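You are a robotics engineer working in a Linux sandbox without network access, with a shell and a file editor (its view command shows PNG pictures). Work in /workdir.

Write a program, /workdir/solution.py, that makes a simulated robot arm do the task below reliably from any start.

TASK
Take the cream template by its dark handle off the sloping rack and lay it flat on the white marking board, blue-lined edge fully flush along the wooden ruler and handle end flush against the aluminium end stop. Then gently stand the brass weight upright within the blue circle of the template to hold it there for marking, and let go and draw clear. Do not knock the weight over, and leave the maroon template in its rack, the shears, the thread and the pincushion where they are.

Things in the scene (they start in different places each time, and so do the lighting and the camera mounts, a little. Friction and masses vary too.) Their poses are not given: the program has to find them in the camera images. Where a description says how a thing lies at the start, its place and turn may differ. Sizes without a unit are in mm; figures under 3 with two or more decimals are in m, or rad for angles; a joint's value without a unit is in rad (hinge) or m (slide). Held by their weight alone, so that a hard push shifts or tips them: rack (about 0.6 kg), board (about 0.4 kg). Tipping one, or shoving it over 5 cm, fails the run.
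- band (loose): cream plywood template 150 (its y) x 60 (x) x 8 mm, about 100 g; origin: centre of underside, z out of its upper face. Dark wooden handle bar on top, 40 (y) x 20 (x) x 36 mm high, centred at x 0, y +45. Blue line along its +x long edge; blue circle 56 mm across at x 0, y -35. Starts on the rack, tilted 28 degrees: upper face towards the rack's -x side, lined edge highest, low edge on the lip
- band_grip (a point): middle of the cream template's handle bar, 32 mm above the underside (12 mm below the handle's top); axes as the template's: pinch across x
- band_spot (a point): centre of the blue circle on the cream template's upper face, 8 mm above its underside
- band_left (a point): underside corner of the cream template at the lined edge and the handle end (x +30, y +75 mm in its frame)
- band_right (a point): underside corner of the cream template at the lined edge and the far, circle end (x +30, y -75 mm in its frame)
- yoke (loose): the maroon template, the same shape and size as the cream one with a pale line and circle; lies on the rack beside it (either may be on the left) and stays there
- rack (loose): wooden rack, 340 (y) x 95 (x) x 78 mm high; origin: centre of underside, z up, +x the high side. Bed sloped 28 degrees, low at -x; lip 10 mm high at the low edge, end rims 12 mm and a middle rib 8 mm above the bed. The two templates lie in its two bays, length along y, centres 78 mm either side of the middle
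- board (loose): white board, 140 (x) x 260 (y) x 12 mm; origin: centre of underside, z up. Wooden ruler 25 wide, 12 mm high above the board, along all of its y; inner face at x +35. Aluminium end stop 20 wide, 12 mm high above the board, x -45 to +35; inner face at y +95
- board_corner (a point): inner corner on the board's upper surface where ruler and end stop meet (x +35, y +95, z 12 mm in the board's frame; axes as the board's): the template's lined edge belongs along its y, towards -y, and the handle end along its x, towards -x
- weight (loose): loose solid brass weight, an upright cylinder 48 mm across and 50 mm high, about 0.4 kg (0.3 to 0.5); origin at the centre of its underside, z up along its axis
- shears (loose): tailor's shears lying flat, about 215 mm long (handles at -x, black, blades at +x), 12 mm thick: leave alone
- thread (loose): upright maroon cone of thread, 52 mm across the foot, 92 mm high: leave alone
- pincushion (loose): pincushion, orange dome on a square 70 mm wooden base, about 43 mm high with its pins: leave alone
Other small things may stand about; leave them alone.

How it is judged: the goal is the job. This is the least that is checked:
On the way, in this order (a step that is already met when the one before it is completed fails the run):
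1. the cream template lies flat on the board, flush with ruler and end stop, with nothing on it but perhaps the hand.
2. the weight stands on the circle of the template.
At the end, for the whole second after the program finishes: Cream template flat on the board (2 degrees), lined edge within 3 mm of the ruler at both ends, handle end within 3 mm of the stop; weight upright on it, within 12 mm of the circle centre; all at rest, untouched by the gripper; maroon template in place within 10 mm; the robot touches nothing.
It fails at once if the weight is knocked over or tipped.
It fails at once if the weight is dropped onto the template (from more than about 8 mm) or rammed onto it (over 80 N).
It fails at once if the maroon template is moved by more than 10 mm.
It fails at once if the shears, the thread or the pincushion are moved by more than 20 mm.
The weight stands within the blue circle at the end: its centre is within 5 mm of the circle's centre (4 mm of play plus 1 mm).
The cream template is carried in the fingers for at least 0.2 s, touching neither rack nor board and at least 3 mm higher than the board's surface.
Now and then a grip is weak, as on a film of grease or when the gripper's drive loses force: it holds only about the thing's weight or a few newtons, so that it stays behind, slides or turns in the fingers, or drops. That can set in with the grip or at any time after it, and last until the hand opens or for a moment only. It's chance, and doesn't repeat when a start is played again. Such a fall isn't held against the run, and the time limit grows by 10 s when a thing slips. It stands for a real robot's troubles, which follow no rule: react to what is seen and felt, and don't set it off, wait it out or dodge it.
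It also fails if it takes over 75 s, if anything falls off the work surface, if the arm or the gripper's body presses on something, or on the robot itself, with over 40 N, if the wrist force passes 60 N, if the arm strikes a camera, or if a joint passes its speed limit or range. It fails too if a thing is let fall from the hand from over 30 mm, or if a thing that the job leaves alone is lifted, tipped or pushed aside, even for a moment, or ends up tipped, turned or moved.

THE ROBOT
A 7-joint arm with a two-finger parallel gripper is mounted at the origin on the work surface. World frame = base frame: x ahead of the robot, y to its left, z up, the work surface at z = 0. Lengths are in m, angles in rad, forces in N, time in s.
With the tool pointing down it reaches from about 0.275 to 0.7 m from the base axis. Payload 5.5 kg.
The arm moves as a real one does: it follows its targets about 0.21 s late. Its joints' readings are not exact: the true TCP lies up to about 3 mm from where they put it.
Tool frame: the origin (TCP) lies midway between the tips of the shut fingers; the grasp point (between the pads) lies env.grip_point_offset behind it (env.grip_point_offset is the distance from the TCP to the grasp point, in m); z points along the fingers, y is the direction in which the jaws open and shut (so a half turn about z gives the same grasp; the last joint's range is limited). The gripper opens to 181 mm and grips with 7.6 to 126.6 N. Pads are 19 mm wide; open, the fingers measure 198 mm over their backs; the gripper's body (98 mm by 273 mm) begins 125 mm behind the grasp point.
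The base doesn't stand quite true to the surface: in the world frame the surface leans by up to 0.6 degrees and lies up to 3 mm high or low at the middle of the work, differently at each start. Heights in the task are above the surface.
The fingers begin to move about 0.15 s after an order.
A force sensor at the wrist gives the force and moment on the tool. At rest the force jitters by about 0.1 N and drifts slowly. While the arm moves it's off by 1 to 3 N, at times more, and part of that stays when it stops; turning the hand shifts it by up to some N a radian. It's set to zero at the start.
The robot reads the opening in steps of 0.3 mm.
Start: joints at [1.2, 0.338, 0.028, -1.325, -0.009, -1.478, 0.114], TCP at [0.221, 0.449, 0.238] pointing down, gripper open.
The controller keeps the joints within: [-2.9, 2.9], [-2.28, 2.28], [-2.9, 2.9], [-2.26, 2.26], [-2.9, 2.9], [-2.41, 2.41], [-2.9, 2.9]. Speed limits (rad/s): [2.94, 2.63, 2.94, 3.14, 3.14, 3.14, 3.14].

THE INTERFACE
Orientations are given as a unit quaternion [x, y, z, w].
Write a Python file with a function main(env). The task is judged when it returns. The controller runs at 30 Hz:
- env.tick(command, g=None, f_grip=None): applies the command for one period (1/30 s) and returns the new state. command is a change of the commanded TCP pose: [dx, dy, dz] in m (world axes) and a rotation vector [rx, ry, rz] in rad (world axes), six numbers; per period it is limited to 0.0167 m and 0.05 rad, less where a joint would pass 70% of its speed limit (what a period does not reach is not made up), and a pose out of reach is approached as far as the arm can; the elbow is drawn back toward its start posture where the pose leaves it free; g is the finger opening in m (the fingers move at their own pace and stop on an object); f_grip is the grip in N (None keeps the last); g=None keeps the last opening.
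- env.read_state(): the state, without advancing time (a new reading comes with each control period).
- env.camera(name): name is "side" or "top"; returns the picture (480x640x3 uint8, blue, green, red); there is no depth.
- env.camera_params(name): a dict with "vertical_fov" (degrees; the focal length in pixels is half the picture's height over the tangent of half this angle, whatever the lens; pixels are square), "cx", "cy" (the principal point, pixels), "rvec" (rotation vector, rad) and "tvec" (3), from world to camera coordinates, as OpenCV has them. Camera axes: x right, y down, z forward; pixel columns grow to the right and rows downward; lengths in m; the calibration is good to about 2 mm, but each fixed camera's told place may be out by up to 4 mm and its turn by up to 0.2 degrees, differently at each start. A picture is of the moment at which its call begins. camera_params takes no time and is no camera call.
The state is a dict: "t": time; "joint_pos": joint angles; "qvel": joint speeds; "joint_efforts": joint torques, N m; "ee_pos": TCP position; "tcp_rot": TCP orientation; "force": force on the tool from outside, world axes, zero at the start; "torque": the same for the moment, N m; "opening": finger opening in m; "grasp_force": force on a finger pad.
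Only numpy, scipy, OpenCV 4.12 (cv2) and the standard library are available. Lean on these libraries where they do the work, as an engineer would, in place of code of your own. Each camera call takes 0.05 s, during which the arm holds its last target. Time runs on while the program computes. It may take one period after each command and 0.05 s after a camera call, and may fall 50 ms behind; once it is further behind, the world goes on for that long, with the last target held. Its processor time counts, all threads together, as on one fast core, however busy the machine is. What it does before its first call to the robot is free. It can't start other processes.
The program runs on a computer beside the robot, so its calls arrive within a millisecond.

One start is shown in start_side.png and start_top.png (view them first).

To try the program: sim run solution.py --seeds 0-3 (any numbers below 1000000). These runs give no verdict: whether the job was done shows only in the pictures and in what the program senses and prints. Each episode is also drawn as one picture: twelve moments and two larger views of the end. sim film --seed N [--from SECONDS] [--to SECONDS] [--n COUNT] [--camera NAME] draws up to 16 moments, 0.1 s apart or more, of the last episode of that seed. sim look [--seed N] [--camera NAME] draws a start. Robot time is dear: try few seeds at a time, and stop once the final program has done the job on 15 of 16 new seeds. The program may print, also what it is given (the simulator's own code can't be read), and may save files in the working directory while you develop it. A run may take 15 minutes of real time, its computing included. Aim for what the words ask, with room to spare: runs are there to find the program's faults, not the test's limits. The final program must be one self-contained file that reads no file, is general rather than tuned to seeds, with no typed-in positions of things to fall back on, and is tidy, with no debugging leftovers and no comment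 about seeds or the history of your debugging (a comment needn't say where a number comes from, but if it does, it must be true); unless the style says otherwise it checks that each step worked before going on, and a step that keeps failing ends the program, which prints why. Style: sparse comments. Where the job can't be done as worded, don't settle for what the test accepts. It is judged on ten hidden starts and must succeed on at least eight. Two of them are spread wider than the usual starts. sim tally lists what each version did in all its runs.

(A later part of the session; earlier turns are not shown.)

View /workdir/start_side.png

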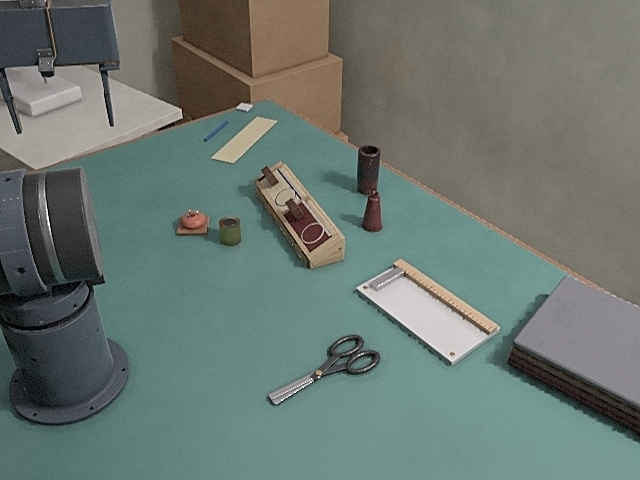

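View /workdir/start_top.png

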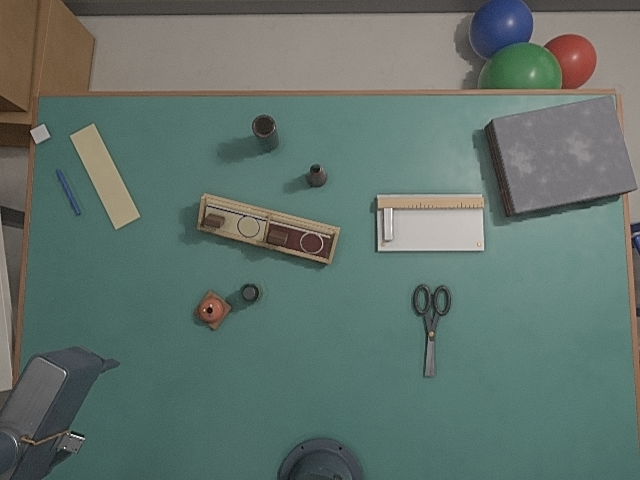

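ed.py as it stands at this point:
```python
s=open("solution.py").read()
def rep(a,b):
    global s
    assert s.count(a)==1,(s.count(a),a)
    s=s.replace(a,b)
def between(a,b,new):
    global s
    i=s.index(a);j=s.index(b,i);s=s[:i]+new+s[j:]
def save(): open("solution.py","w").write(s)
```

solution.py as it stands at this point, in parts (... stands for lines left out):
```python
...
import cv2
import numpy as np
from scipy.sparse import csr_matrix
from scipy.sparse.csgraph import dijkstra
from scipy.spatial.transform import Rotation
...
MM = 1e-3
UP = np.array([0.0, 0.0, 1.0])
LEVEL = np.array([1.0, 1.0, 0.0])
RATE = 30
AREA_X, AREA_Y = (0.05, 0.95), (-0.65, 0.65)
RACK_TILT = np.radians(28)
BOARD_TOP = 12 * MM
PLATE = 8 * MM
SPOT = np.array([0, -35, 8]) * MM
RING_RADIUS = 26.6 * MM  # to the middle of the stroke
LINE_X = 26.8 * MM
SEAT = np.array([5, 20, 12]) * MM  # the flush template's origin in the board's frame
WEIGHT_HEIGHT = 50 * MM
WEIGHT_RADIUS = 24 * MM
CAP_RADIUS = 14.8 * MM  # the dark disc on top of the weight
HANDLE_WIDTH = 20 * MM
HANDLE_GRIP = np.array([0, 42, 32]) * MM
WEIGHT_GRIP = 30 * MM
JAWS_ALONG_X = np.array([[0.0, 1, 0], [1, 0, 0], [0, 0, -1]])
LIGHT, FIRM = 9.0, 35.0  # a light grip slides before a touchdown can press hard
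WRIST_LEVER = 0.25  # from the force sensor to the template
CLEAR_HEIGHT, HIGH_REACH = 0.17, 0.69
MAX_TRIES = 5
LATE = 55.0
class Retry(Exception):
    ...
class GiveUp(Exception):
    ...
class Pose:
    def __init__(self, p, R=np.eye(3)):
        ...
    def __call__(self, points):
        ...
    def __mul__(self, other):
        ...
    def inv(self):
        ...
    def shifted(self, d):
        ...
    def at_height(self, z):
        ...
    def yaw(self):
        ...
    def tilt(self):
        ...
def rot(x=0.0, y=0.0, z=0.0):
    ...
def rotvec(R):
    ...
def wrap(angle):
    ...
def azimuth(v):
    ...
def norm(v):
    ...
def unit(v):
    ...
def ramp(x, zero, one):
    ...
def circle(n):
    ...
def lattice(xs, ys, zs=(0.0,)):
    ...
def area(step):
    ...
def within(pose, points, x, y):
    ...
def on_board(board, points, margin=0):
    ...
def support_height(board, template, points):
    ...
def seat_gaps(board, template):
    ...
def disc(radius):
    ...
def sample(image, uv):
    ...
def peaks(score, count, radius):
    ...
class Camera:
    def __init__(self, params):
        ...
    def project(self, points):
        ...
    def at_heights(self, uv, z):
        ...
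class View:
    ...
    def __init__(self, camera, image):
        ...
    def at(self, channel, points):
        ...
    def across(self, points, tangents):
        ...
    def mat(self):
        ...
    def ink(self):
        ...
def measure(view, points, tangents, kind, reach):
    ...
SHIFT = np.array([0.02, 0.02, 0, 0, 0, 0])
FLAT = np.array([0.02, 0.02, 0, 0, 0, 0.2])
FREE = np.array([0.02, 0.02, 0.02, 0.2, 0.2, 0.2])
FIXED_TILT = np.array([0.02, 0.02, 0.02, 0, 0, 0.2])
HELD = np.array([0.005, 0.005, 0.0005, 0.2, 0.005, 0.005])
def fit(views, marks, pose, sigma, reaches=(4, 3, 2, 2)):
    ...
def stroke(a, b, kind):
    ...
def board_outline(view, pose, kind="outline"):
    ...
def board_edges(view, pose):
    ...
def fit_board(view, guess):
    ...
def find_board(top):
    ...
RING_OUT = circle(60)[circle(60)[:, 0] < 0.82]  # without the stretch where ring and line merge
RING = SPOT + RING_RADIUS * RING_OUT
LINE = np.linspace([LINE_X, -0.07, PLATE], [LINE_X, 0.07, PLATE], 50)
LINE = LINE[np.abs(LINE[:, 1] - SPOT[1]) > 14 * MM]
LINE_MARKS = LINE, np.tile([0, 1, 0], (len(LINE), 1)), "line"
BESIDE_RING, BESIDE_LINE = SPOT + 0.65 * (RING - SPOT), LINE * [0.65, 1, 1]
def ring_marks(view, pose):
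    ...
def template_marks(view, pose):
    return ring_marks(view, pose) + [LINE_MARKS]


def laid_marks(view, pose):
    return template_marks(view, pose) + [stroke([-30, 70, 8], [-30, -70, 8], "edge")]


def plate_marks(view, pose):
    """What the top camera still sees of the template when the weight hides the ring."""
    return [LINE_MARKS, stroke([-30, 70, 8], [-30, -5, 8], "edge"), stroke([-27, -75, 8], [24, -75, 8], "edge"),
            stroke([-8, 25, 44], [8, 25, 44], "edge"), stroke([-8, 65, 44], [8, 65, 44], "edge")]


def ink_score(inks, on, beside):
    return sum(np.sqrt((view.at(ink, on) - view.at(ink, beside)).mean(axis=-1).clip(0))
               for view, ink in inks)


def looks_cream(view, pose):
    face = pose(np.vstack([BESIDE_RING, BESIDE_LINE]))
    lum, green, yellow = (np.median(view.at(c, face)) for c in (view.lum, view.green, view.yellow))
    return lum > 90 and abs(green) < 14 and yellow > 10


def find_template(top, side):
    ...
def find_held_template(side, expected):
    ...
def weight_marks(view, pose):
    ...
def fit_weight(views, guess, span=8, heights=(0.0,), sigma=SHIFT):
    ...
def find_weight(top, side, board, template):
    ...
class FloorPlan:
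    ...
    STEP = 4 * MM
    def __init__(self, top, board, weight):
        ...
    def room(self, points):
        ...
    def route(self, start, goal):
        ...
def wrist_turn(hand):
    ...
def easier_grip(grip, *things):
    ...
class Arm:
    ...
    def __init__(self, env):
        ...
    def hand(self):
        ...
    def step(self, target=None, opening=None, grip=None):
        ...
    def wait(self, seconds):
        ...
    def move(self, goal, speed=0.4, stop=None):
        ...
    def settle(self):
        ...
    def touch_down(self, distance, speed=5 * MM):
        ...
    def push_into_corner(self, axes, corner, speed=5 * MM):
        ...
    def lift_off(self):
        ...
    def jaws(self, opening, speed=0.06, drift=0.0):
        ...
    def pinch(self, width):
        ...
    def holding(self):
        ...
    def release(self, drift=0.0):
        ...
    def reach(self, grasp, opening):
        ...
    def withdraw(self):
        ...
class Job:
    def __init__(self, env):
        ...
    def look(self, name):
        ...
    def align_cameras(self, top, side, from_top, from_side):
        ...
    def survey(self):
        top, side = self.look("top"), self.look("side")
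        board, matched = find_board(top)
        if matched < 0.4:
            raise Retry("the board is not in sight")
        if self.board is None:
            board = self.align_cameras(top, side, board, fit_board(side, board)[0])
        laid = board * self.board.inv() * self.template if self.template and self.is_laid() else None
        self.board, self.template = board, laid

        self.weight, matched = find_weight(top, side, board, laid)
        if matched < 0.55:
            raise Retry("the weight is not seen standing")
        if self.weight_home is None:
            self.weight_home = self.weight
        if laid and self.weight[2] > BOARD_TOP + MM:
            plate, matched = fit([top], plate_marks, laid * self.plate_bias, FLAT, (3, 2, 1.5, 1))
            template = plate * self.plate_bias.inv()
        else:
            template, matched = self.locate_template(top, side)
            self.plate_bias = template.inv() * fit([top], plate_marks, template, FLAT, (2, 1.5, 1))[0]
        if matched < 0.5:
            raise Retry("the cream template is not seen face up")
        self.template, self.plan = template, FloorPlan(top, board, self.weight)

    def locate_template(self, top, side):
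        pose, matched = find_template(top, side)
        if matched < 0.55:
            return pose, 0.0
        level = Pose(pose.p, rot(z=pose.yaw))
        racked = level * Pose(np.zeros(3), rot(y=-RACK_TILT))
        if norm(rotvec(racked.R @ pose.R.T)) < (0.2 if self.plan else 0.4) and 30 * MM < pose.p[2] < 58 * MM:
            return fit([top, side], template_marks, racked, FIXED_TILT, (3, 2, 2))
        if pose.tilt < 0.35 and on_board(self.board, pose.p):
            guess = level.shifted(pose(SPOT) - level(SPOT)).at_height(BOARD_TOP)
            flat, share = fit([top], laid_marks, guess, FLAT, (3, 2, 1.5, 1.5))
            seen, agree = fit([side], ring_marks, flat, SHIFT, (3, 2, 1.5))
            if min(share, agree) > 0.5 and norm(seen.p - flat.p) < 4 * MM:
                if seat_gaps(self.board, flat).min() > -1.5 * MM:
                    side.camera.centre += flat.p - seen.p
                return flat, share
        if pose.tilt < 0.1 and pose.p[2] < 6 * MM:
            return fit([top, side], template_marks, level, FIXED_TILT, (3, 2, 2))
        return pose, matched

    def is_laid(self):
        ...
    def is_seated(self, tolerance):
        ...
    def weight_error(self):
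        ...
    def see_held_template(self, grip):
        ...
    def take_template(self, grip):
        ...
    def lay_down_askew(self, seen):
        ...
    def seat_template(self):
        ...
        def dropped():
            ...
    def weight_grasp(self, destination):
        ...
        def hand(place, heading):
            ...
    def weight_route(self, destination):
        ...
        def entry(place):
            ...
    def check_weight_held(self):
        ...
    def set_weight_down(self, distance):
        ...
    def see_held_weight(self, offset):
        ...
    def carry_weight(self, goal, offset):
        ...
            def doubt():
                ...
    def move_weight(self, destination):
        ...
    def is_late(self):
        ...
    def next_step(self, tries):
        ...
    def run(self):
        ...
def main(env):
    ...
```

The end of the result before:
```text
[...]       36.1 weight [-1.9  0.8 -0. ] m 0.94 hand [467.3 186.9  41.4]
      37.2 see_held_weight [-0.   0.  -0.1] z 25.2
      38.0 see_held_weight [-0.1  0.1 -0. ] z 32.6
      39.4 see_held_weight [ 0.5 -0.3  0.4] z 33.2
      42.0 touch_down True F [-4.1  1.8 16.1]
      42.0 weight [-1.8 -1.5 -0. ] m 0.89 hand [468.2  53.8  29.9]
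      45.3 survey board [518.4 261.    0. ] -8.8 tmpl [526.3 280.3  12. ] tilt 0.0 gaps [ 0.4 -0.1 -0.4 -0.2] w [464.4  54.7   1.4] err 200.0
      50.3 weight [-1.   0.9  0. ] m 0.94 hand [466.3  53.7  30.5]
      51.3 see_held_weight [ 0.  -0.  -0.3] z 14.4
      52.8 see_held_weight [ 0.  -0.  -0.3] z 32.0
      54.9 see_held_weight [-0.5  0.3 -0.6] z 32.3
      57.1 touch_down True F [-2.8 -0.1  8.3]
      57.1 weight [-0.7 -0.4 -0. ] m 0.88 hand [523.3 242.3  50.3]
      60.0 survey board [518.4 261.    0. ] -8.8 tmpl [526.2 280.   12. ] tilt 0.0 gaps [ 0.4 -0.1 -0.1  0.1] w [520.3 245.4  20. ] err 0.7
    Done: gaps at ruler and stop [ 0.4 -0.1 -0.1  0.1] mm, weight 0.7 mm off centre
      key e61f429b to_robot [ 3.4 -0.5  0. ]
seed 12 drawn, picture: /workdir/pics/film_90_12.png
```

```bash
cd /workdir; cat > t15.py <<'E'
import pickle,sys,glob
from solution import *
np.set_printoptions(precision=1,suppress=True,linewidth=220)
base=lambda:[LINE_MARKS,stroke([-30,70,8],[-30,-5,8],"edge")]
far=[stroke([-27,-75,8],[24,-75,8],"edge")]
def handle(v,p):
    e=p.inv()(v.camera.centre);y=65 if e[1]<.045 else 25
    return [stroke([-9,y,44],[9,y,44],"edge")]*2
rim=lambda v,p:[(SPOT+.028*RING_OUT[k],np.cross(UP,RING_OUT[k]),"edge") for k in [RING_OUT@unit(p.inv()(v.camera.centre)*LEVEL)>0]]
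opts={"cur":plate_marks,"far":lambda v,p:base()+far,"far+ring":lambda v,p:base()+far+ring_marks(v,p),"far+h":lambda v,p:base()+far+handle(v,p),"far+h+ring":lambda v,p:base()+far+handle(v,p)+ring_marks(v,p),"rim":lambda v,p:base()+far+rim(v,p)}
R={k:[] for k in opts}
for f in sorted(glob.glob("data/run_*.pkl")):
    d=pickle.load(open(f,"rb"));P=d["pics"]
    def V(i):
        c=Camera(d["cams"][P[i][0]=="side"]);c.centre=P[i][4];return View(c,P[i][3])
    idx=[i for i,p in enumerate(P) if p[0]=="top"]
    if len(idx)<3: continue
    t0,t1=V(idx[-2]),V(idx[-1]);b=find_board(t0)[0];T,m=fit([t0],laid_marks,b*Pose(SEAT),FLAT,(2,1.5,1.5))
    if m<.7: continue
    for k,mk in opts.items():
        a=fit([t0],mk,T,FLAT,(2,1.5,1))[0];c,m=fit([t1],mk,a,FLAT,(2,1.5,1));x=a.inv()*c
        R[k].append([x.p[0]*1e3,x.p[1]*1e3,x.yaw*75,m])
for k in R: r=np.array(R[k]);print(k,len(r),np.abs(r).max(0)[:3],r[:,3].min().round(2),r[:,1])
E
python3 t15.py
```

```text
cur 17 [0.5 2.2 0.6] 0.8 [-0.3  0.1 -0.5  0.   0.  -0.1 -0.1  0.1 -0.1 -0.2 -0.1 -0.1  0.  -0.6 -0.2  0.1  2.2]
far 17 [0.5 1.1 0.6] 0.8 [-0.1 -0.   0.   0.   0.1 -0.2  0.1 -0.1  0.1 -0.1 -0.1  0.1 -0.  -0.1 -0.3  0.   1.1]
far+ring 17 [0.2 0.9 0.3] 0.7 [-0.3 -0.1 -0.2 -0.1 -0.4  0.2 -0.3 -0.1  0.1 -0.3 -0.5 -0.1 -0.6 -0.2  0.9 -0.1  0. ]
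far+h 17 [0.6 2.3 0.7] 0.82 [-0.1 -0.   0.   0.1  0.1 -0.2 -0.1 -0.1 -0.  -0.1  0.2 -0.1 -0.1 -0.2 -0.2  0.1  2.3]
far+h+ring 17 [0.2 0.6 0.4] 0.7 [-0.1 -0.1 -0.   0.1 -0.3  0.2 -0.2 -0.   0.1 -0.3 -0.5 -0.1 -0.6 -0.1  0.6  0.1  0. ]
rim 17 [0.3 0.4 0.5] 0.85 [ 0.2  0.   0.2  0.2  0.1 -0.2 -0.1  0.   0.2  0.2 -0.  -0.1  0.3  0.2  0.4  0.2  0. ]
```

```bash
cd /workdir; python3 - <<'E'
from ed import *
import ed
between("def plate_marks(","def ink_score",'''def plate_marks(view, pose):
    """What the top camera still sees of the template with the weight on it."""
    out = RING_OUT[RING_OUT @ pose.inv()(view.camera.centre) > 0]
    return [LINE_MARKS, stroke([-30, 70, 8], [-30, -5, 8], "edge"), stroke([-27, -75, 8], [24, -75, 8], "edge"),
            (SPOT + 28 * MM * out, np.cross(UP, out), "edge")]


''')
rep("abs(green) < 14 and","-26 < green < 8 and")
rep("template, matched = self.locate_template(top, side)","template, matched = self.locate_template(top, side, laid)")
rep("laid * self.plate_bias, FLAT, (3, 2, 1.5, 1))","laid * self.plate_bias, FLAT, (2, 1.5, 1))")
rep('''    def locate_template(self, top, side):
''','''    def locate_template(self, top, side, laid):
        if laid and on_board(self.board, self.weight, 30):  # the weight may block the side camera
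            pose, matched = fit([top], laid_marks, laid, FLAT, (2, 1.5, 1.5))
            if matched > 0.6 and norm(pose.p - laid.p) < 2 * MM:
                return pose, matched
''')
ed.save()
E
sed -n '/^class FloorPlan/,$p' solution.py; awk 'length>115{print FILENAME":"NR": "length}' solution.py; python3 -m pyflakes solution.py
```

```text
class FloorPlan:
    """Room around each place on the surface, for carrying the weight low."""

    STEP = 4 * MM

    def __init__(self, top, board, weight):
        cells = area(self.STEP)
        free = top.at(top.mat(), cells + 15 * MM * UP) > 0.3
        free |= on_board(board, cells, 8) | (norm((cells - weight) * LEVEL) < WEIGHT_RADIUS + 12 * MM)
        for x, y in ((35, 60), (-130, 130)), ((-45, 35), (95, 115)), ((-5, 15), (45, 85)):
            free &= ~within(board, cells, x, y)
        self.distance = cv2.distanceTransform(free.astype(np.uint8), cv2.DIST_L2, 5) * self.STEP

    def room(self, points):
        return sample(self.distance, (points[..., 1::-1] - [AREA_Y[0], AREA_X[0]]) / self.STEP)

    def route(self, start, goal):
        """The corners of a short way with room for weight and fingers, or None."""
        cells = area(2 * self.STEP)
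        cost = 1 + 30 * ramp(self.room(cells), 58 * MM, 20 * MM) ** 2 + 30 * (norm(cells) < 0.3)
        cells, cost, ids = cells.reshape(-1, 3), cost.ravel(), np.arange(cost.size).reshape(cost.shape)
        a, b = np.hstack([(p.ravel(), q.ravel()) for p, q in (
            (ids[1:], ids[:-1]), (ids[:, 1:], ids[:, :-1]), (ids[1:, 1:], ids[:-1, :-1]), (ids[1:, :-1], ids[:-1, 1:]))])
        graph = csr_matrix(((cost[a] + cost[b]) * norm(cells[a] - cells[b]), (a, b)), (len(cells),) * 2)
        node, last = (norm(cells - end).argmin() for end in (start, goal))
        toward = dijkstra(graph, directed=False, indices=last, return_predecessors=True)[1]
        way = [start]
        while node != last:
            node = toward[node]
            way.append(cells[node])
        way = np.array(way + [goal]) * LEVEL
        room = self.room(way)
        if room.min() < 36 * MM or norm(np.diff(way, axis=0)).sum() > 0.9:
            return None
        corners = [0]
        while corners[-1] < len(way) - 1:
            i = corners[-1]
            corners.append(max(j for j in range(i + 1, len(way)) if j == i + 1 or self.room(
                np.linspace(way[i], way[j], 60)).min() > min(room[i:j + 1].min() - 3 * MM, 50 * MM)))
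        return way[corners]


# ---------------------------------------------------------------- the arm

def wrist_turn(hand):
    """Roughly the last joint's angle for a hand that points down."""
    return wrap(azimuth(hand.R[:, 1]) - azimuth(hand.p) + np.pi / 2)


def easier_grip(grip, *things):
    """Of a grip and its half turn, the one that turns the wrist less at these poses."""
    return min((grip, grip * Pose(np.zeros(3), rot(z=np.pi))),
               key=lambda g: max(abs(wrist_turn(thing * g)) for thing in things))


class Arm:
    """All hand poses are those of the grasp point."""

    def __init__(self, env):
        self.env = env
        self.state = env.read_state()
        self.tip = Pose(env.grip_point_offset * UP)
        self.target = self.home = self.hand
        self.width = None  # of what the fingers were last closed on

    @property
    def hand(self):
        tcp = Pose(self.state["ee_pos"], Rotation.from_quat(self.state["tcp_rot"]).as_matrix())
        return tcp * self.tip.inv()

    def step(self, target=None, opening=None, grip=None):
        target = target or self.target
        old, new = self.target * self.tip, target * self.tip
        self.state = self.env.tick(np.r_[new.p - old.p, rotvec(new.R @ old.R.T)], opening, grip)
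        self.target = target

    def wait(self, seconds):
        """Hold still; returns the mean force."""
        forces = []
        for _ in range(round(seconds * RATE)):
            self.step()
            forces.append(self.state["force"])
        return np.mean(forces, axis=0)

    def move(self, goal, speed=0.4, stop=None):
        """Straight to the goal, turning the way the wrist can. False if stop() cut it short."""
        start = self.target
        a, b = (azimuth(pose.p) + wrist_turn(pose) for pose in (start, goal))
        lean = rotvec(rot(z=a - b) @ goal.R @ start.R.T)
        cruise = max(norm(goal.p - start.p) / speed, (abs(b - a) + norm(lean)) / 1.2, 0.1)
        pace = np.convolve(np.ones(int(np.ceil(cruise * RATE))), np.ones(9))
        for u in np.cumsum(pace) / pace.sum():
            self.step(Pose(start.p + u * (goal.p - start.p), rot(z=u * (b - a)) @ rot(*u * lean) @ start.R))
            if stop and stop():
                return False
        return True

    def settle(self):
        """Wait for the arm to arrive, and make up whatever the controller cut from the way."""
        goal = self.target
        for _ in range(3):
            self.wait(0.3)
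            for _ in range(12):
                if norm(self.hand.p - goal.p) < 2.5 * MM and norm(rotvec(self.hand.R @ goal.R.T)) < 0.008:
                    return
                self.step()
            self.target = self.hand
            self.move(goal, 0.1)
        raise Retry("the arm does not reach its target")

    def touch_down(self, distance, speed=5 * MM):
        """Creep down until something carries the load; False if nothing does."""
        floor, zero = self.hand.p[2] - distance, self.wait(0.1)[2]
        felt = 0
        for _ in range(round((distance + 5 * MM) / speed * RATE)):
            self.step(self.target.shifted(-UP * speed / RATE))
            felt += max(-felt, self.state["force"][2] - zero - 1.0)
            if felt > 1.5 or self.hand.p[2] < floor:
                break
        self.step(self.target.at_height(self.hand.p[2]))
        self.wait(0.15)
        return felt > 1.5

    def push_into_corner(self, axes, corner, speed=5 * MM):
        """Edge along both level axes until both walls push back, with the hand expected at corner.
        The board slides at about 1 N, which the moment shows far more cleanly than the force."""
        zero, furthest = self.state["torque"], np.full(2, -np.inf)
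        for _ in range(4 * RATE):
            past = axes @ (self.hand.p - corner)
            furthest = np.maximum(furthest, past)
            push = axes @ np.cross(self.state["torque"] - zero, UP) / WRIST_LEVER
            felt = push.min() > max(0.25, 0.5 * push.max()) and past.min() > 0.5 * MM
            if (felt or past.min() > 3 * MM) and (furthest - past).max() < 0.2 * MM or push.max() > 8:
                break
            pace = 1 - 0.7 * ramp(past - past.min(), 0, 1.5 * MM)
            self.step(self.target.shifted(pace @ axes * speed / RATE))

    def lift_off(self):
        """Rise just clear and firm the grip. Friction in the joints keeps the arm pressing
        until it is told to rise several mm."""
        z = self.hand.p[2]
        for lead in np.linspace(5 * MM, 14 * MM, 30):
            self.step(self.target.at_height(z + lead))
            if self.hand.p[2] > z + 0.5 * MM:
                break
        self.step(grip=FIRM)

    def jaws(self, opening, speed=0.06, drift=0.0):
        now = self.state["opening"]
        for g in np.linspace(now, opening, int(abs(opening - now) / speed * RATE) + 2):
            self.step(self.target.shifted(drift / RATE), g)
        self.wait(0.25)

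    def pinch(self, width):
        """The fingers stop just short of the width, so they cannot squeeze out what slips."""
        self.width = width
        self.step(grip=LIGHT)
        self.jaws(width - 3 * MM)
        if not self.holding():
            raise Retry("the fingers closed on %.0f mm, not %.0f" % (self.state["opening"] / MM, width / MM))

    def holding(self):
        return -1.8 * MM < self.state["opening"] - self.width < 3 * MM

    def release(self, drift=0.0):
        opening = max(self.width, self.state["opening"])
        self.jaws(opening + 4 * MM, 0.03, drift)
        self.step(opening=opening + 20 * MM + self.width / 8)
        self.wait(0.25)
        self.width = None

    def reach(self, grasp, opening):
        """Come over the grasp and down along the fingers."""
        self.step(opening=opening, grip=LIGHT)
        above = grasp.shifted(-0.09 * grasp.R[:, 2])
        self.move(above.at_height(max(above.p[2], 0.14)))
        self.move(above)
        self.settle()
        zero = self.state["force"]
        if not self.move(grasp, 0.12, stop=lambda: norm(self.state["force"] - zero) > 12):
            self.move(above)
            raise Retry("the fingers met something on the way down")
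        self.settle()

    def withdraw(self):
        """Open, back out along the fingers and return to where the cameras see past the arm."""
        if self.width:
            self.release()
        if self.target.p[2] < 0.13:
            self.move(self.target.shifted(-self.target.R[:, 2] * max(0.14 - self.target.p[2], 0.05)), 0.25)
        self.move(self.home, 0.45)
        self.settle()


# ---------------------------------------------------------------- the job

class Job:
    def __init__(self, env):
        self.env, self.arm = env, Arm(env)
        self.cameras = {name: Camera(env.camera_params(name)) for name in ("top", "side")}
        self.board = self.template = self.weight = self.weight_home = self.plate_bias = self.plan = None
        self.to_robot = np.zeros(3)

    def look(self, name):
        return View(self.cameras[name], self.env.camera(name))

    def align_cameras(self, top, side, from_top, from_side):
        """Shift both cameras so that they agree on the board, each trusted across its line of sight."""
        H, g = np.diag([0, 0, 2.0]), np.zeros(3)
        for view, pose in (top, from_top), (side, from_side):
            sight = unit(pose.p - view.camera.centre)
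            across = np.eye(3) - np.outer(sight, sight)
            H, g = H + across, g + across @ pose.p
        agreed = np.linalg.solve(H, g) * LEVEL
        top.camera.centre += agreed - from_top.p
        side.camera.centre += agreed - from_side.p
        return Pose(agreed, from_top.R)

    def survey(self):
        top, side = self.look("top"), self.look("side")
        board, matched = find_board(top)
        if matched < 0.4:
            raise Retry("the board is not in sight")
        if self.board is None:
            board = self.align_cameras(top, side, board, fit_board(side, board)[0])
        laid = board * self.board.inv() * self.template if self.template and self.is_laid() else None
        self.board, self.template = board, laid

        self.weight, matched = find_weight(top, side, board, laid)
        if matched < 0.55:
            raise Retry("the weight is not seen standing")
        if self.weight_home is None:
            self.weight_home = self.weight
        if laid and self.weight[2] > BOARD_TOP + MM:
            plate, matched = fit([top], plate_marks, laid * self.plate_bias, FLAT, (2, 1.5, 1))
            template = plate * self.plate_bias.inv()
        else:
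            template, matched = self.locate_template(top, side, laid)
            self.plate_bias = template.inv() * fit([top], plate_marks, template, FLAT, (2, 1.5, 1))[0]
        if matched < 0.5:
            raise Retry("the cream template is not seen face up")
        self.template, self.plan = template, FloorPlan(top, board, self.weight)

    def locate_template(self, top, side, laid):
        if laid and on_board(self.board, self.weight, 30):  # the weight may block the side camera
            pose, matched = fit([top], laid_marks, laid, FLAT, (2, 1.5, 1.5))
            if matched > 0.6 and norm(pose.p - laid.p) < 2 * MM:
                return pose, matched
        pose, matched = find_template(top, side)
        if matched < 0.55:
            return pose, 0.0
        level = Pose(pose.p, rot(z=pose.yaw))
        racked = level * Pose(np.zeros(3), rot(y=-RACK_TILT))
        if norm(rotvec(racked.R @ pose.R.T)) < (0.2 if self.plan else 0.4) and 30 * MM < pose.p[2] < 58 * MM:
            return fit([top, side], template_marks, racked, FIXED_TILT, (3, 2, 2))
        if pose.tilt < 0.35 and on_board(self.board, pose.p):
            guess = level.shifted(pose(SPOT) - level(SPOT)).at_height(BOARD_TOP)
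            flat, share = fit([top], laid_marks, guess, FLAT, (3, 2, 1.5, 1.5))
            seen, agree = fit([side], ring_marks, flat, SHIFT, (3, 2, 1.5))
            if min(share, agree) > 0.5 and norm(seen.p - flat.p) < 4 * MM:
                if seat_gaps(self.board, flat).min() > -1.5 * MM:
                    side.camera.centre += flat.p - seen.p
                return flat, share
        if pose.tilt < 0.1 and pose.p[2] < 6 * MM:
            return fit([top, side], template_marks, level, FIXED_TILT, (3, 2, 2))
        return pose, matched

    def is_laid(self):
        return self.template.tilt < 0.01 and abs(self.template.p[2] - BOARD_TOP) < 0.1 * MM

    def is_seated(self, tolerance):
        return self.is_laid() and np.abs(seat_gaps(self.board, self.template)).max() < tolerance

    def weight_error(self):
        return norm(self.weight - self.template(SPOT))

    def see_held_template(self, grip):
        """The template's pose, and how far it has turned from the given grip."""
        if not self.arm.holding():
            raise Retry("the template slipped out of the fingers")
        expected = self.arm.hand * grip.inv()
        pose, matched = find_held_template(self.look("side"), expected)
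        if matched < 0.35:
            return expected, 0.0
        return pose, rotvec(expected.R.T @ pose.R)[0]

    def take_template(self, grip):
        arm, template = self.arm, self.template
        if template.tilt > np.radians(50) or not 0.25 < norm(template(HANDLE_GRIP)[:2]) < 0.8:
            raise GiveUp("the template's handle is out of the hand's reach")
        # Aiming uphill makes the closing fingers push the template off the lip, not into it.
        uphill = (UP - template.R[2, 2] * template.R[:, 2]) * 8 * MM
        grasp = (template * grip).shifted(uphill)
        arm.reach(grasp, 54 * MM)
        arm.pinch(HANDLE_WIDTH)
        arm.lift_off()
        arm.move(grasp.shifted(32 * MM * template.R[:, 2] + uphill), 0.12)
        arm.wait(0.3)
        if abs(self.see_held_template(grip)[1]) > 0.08:
            arm.step(grip=LIGHT)
            arm.move(grasp.shifted(2 * MM * template.R[:, 2]), 0.04)
            arm.wait(0.2)
            raise Retry("the template turned in the fingers as it was lifted")

    def lay_down_askew(self, seen):
        """Stand a dangling template's low end on the board and swing it flat about that end."""
        arm = self.arm
        end = min(([0, y, 0] for y in (-75 * MM, 75 * MM)), key=lambda point: seen(point)[2])
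        flat = self.board * Pose(SEAT + [-20 * MM, -15 * MM, 0])
        arm.move(arm.target.shifted((flat(end) - seen(end)) * LEVEL), 0.2)
        arm.step(grip=LIGHT)
        arm.move(arm.target.shifted((flat(end) - seen(end)) * UP), 0.08)
        lever, swing = seen.R @ (HANDLE_GRIP - end), rotvec(flat.R @ seen.R.T)
        pivot, zero = arm.target.p - lever, arm.state["force"]
        for u in np.linspace(0, 1, 15 + int(norm(swing) * 40)):
            arm.step(Pose(pivot + rot(*u * swing) @ lever + 2 * MM * UP, arm.target.R))
            if norm(arm.state["force"] - zero) > 10:
                break
        arm.wait(0.2)
        arm.touch_down(10 * MM)

    def seat_template(self):
        arm, board = self.arm, self.board
        seat = board * Pose(SEAT)
        grip = easier_grip(Pose(HANDLE_GRIP, JAWS_ALONG_X), self.template, seat)
        self.take_template(grip)

        def dropped():
            return not arm.holding()

        landing = seat * Pose([-10 * MM, -10 * MM, 0])
        over = (landing * grip).shifted(32 * MM * UP)
        if not on_board(board, self.template.p):
            over = Pose(over.p * min(1, HIGH_REACH / norm(over.p[:2])), over.R).at_height(CLEAR_HEIGHT)
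            arm.move(Pose(arm.target.p, rot(z=self.template.yaw) @ grip.R).at_height(CLEAR_HEIGHT), 0.3, dropped)
        if not dropped():
            arm.move(over, 0.35, dropped)
        arm.settle()
        seen, turned = self.see_held_template(grip)
        if abs(turned) < 0.08:
            arm.move((landing * grip).shifted(16 * MM * UP), 0.2, dropped)
            arm.settle()
            seen, turned = self.see_held_template(grip)
        if abs(turned) >= 0.08:
            self.lay_down_askew(seen)
            raise Retry("the template turned in the fingers")

        arm.step(grip=LIGHT)
        upright = Pose(seen.p, rot(z=seen.yaw)) if abs(turned) < 0.025 else seen
        arm.move((landing * upright.inv() * arm.hand).shifted(9 * MM * UP), 0.05)
        arm.wait(0.15)
        arm.touch_down(15 * MM)
        if dropped():
            raise Retry("the template slipped out of the fingers")
        lying, matched = fit([self.look("side")], ring_marks, landing, SHIFT, (5, 3, 2, 1.5))
        if matched < 0.4:
            raise Retry("the template is not lying where it was put")
        hand = arm.hand
        self.to_robot = board.R[:, 0] * ((hand.p - lying(HANDLE_GRIP)) @ board.R[:, 0])

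        # Just off the board, so that only the stop and the ruler push back.
        arm.lift_off()
        arm.step(Pose(hand.p + 2.5 * MM * UP, arm.target.R))
        arm.move(arm.target.shifted(seat([-4 * MM, -4 * MM, 0]) - lying.p), 0.03)
        arm.wait(0.4)
        arm.push_into_corner(board.R.T[:2], hand.p + seat.p - lying.p)
        arm.release(drift=board.R @ LEVEL * 2 * MM)

    def weight_grasp(self, destination):
        """Jaws across the side camera's sight, unless something stands in the fingers' way."""
        def hand(place, heading):
            return Pose(place + WEIGHT_GRIP * UP, rot(z=heading) @ JAWS_ALONG_X)

        best = azimuth(destination - self.cameras["side"].centre) - np.pi / 2
        fingers = lattice([-0.05, -0.04, 0.04, 0.05], [-0.01, 0.01])
        turn = max(np.radians(np.arange(-75, 91, 15)), key=lambda turn: min(
            self.plan.room(Pose(self.weight, rot(z=best + turn))(fingers)).min(), 15 * MM) - MM * abs(turn))
        if on_board(self.board, self.weight):
            turn = 0.0
        return hand(self.weight, best + turn).shifted(self.to_robot), hand(destination, best).R

    def weight_route(self, destination):
        """Waypoints of the weight's foot, low so that a slip leaves it standing, each with
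        whether to look at it there. It is looked at before it crosses the board's edge."""
        def entry(place):
            return place + self.board.R @ [-45 * MM, -20 * MM, 0] if place[2] > BOARD_TOP + MM else place

        skim, over_board, over_all = 14 * MM * UP, 33 * MM * UP, 0.125 * UP
        start, end = self.weight * LEVEL, destination * LEVEL
        way = [(self.weight + skim, True)]
        if on_board(self.board, start) and on_board(self.board, end):
            return way + [(start + over_board, False), (end + over_board, True)]
        corners = self.plan.route(entry(self.weight), entry(destination))
        if corners is None:
            return way + [(start + over_all, False), (end + over_all, False), (end + over_board, True)]
        here, height = start, skim
        for corner in [*corners, end]:
            leg = np.linspace(here, corner, 50)
            near = on_board(self.board, leg, 42)
            if near.any() and height is skim:
                here, height = leg[near.argmax()], over_board
                way += [(here + skim, False)] * bool(norm(here - start) > 8 * MM) + [(here + height, True)]
            if norm(corner - here) > 8 * MM:
                here = corner
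                way.append((here + height, False))
        return way[:-1] + [(end + height, True)]

    def check_weight_held(self):
        if not self.arm.holding():
            raise Retry("the weight slipped out of the fingers")

    def set_weight_down(self, distance):
        self.arm.step(grip=LIGHT)
        self.arm.touch_down(distance)
        self.check_weight_held()

    def see_held_weight(self, offset):
        """The weight's foot, which should lie offset from the hand. One camera cannot tell
        nearer from lower, but only lower is likely. If it has slid far, set it down."""
        arm = self.arm
        arm.settle()
        self.check_weight_held()
        side, expected = self.look("side"), arm.hand.p - offset
        foot, matched = fit_weight([side], expected, 3, np.arange(-34, 5, 2) * MM)
        if matched < 0.5:
            return expected
        sight = foot - side.camera.centre
        foot -= sight * ((foot - expected)[:2] @ sight[:2]) / (sight[:2] @ sight[:2])
        if foot[2] < expected[2] - 6 * MM:
            drop = max(foot[2] - support_height(self.board, self.template, foot), 0)
            arm.step(grip=LIGHT)
            arm.move(arm.target.shifted(-max(drop - 7 * MM, 0) * UP), 0.08)
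            self.set_weight_down(min(drop, 7 * MM) + 4 * MM)
            raise Retry("the weight slid in the fingers")
        return foot

    def carry_weight(self, goal, offset):
        """Stop for a look whenever the load or the grip fades, or something is met."""
        arm = self.arm
        speed = 0.16 if norm((goal.p - arm.target.p) * LEVEL) > 0.02 else 0.08
        for _ in range(3):
            load, grip, fading = arm.state["force"], arm.state["grasp_force"], []

            def doubt():
                change = arm.state["force"] - load
                fading.append(change[2] > 2.5 or arm.state["grasp_force"] < grip / 2)
                return sum(fading[-3:]) == 3 or norm(change) > 8 or not arm.holding()

            if arm.move(goal, speed, doubt):
                return
            self.check_weight_held()
            if arm.hand.p[2] < 0.1:
                arm.step(Pose(arm.hand.p + 2 * MM * UP, arm.target.R), grip=LIGHT)
                self.see_held_weight(offset)
                arm.step(grip=FIRM)
                arm.wait(0.2)
            speed *= 0.7
        self.set_weight_down(arm.hand.p[2] - offset[2] + 4 * MM)
        raise Retry("the weight does not travel freely")

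    def move_weight(self, destination):
        arm = self.arm
        grasp, R = self.weight_grasp(destination)
        way = self.weight_route(destination)
        arm.reach(grasp, 78 * MM)
        arm.pinch(2 * WEIGHT_RADIUS)
        foot, matched = fit_weight([self.look("side")], self.weight, 10)
        offset = arm.hand.p - (foot if matched > 0.5 else self.weight)
        arm.lift_off()
        arm.move(arm.target.at_height(way[0][0][2] + offset[2]), 0.06)
        foot = self.see_held_weight(offset)
        for point, look in way[1:]:
            self.carry_weight(Pose(point + offset, R), offset)
            if look:
                foot = self.see_held_weight(offset)

        above = Pose(arm.hand.p + destination - foot + 6.5 * MM * UP, R)
        for attempt in range(3):
            if attempt:
                arm.lift_off()
            arm.move(above, 0.08)
            arm.wait(0.15)
            self.set_weight_down(14 * MM)
            foot, matched = fit_weight([self.look("side")], destination)
            tolerance = 3 * MM if self.is_late() else (1.6 + 0.4 * attempt) * MM
            if matched < 0.5 or norm(foot - destination) < tolerance or not on_board(self.board, destination):
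                break
            above = above.shifted(destination - foot).at_height(arm.hand.p[2] + 6.5 * MM)
        arm.release()

    def is_late(self):
        return self.env.read_state()["t"] > LATE

    def next_step(self, tries):
        """What is left to do. A redo is worth less once it has been tried or time is short."""
        late = self.is_late()
        loaded = self.weight[2] > BOARD_TOP + MM
        if not self.is_seated(2.5 * MM if late or loaded or tries.get("seat the template", 0) > 1 else 1.5 * MM):
            if on_board(self.board, self.weight, 20):
                return "clear the weight away", lambda: self.move_weight(self.weight_home)
            return "seat the template", self.seat_template
        if self.weight_error() > (4 * MM if late else 3 * MM):
            return "stand the weight on the circle", lambda: self.move_weight(self.template(SPOT))
        return None, None

    def run(self):
        tries = {}
        while True:
            name = "look"
            try:
                self.survey()
                name, step = self.next_step(tries)
                if step is None:
                    return
                if tries.get(name, 0) >= MAX_TRIES:
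                    raise GiveUp("could not %s in %d tries" % (name, MAX_TRIES))
                step()
            except Retry as trouble:
                print("%.1f s, trying to %s: %s" % (self.env.read_state()["t"], name, trouble))
                if name == "look" and tries.get(name, 0) >= MAX_TRIES:
                    raise GiveUp(trouble)
            tries[name] = tries.get(name, 0) + 1
            self.arm.withdraw()


def main(env):
    job = Job(env)
    try:
        job.run()
    except GiveUp as reason:
        print("Stopped:", reason)
        return
    print("Done: gaps at ruler and stop %s mm, weight %.1f mm off centre"
          % (np.round(seat_gaps(job.board, job.template) / MM, 1), job.weight_error() / MM))
solution.py:465: 121
```

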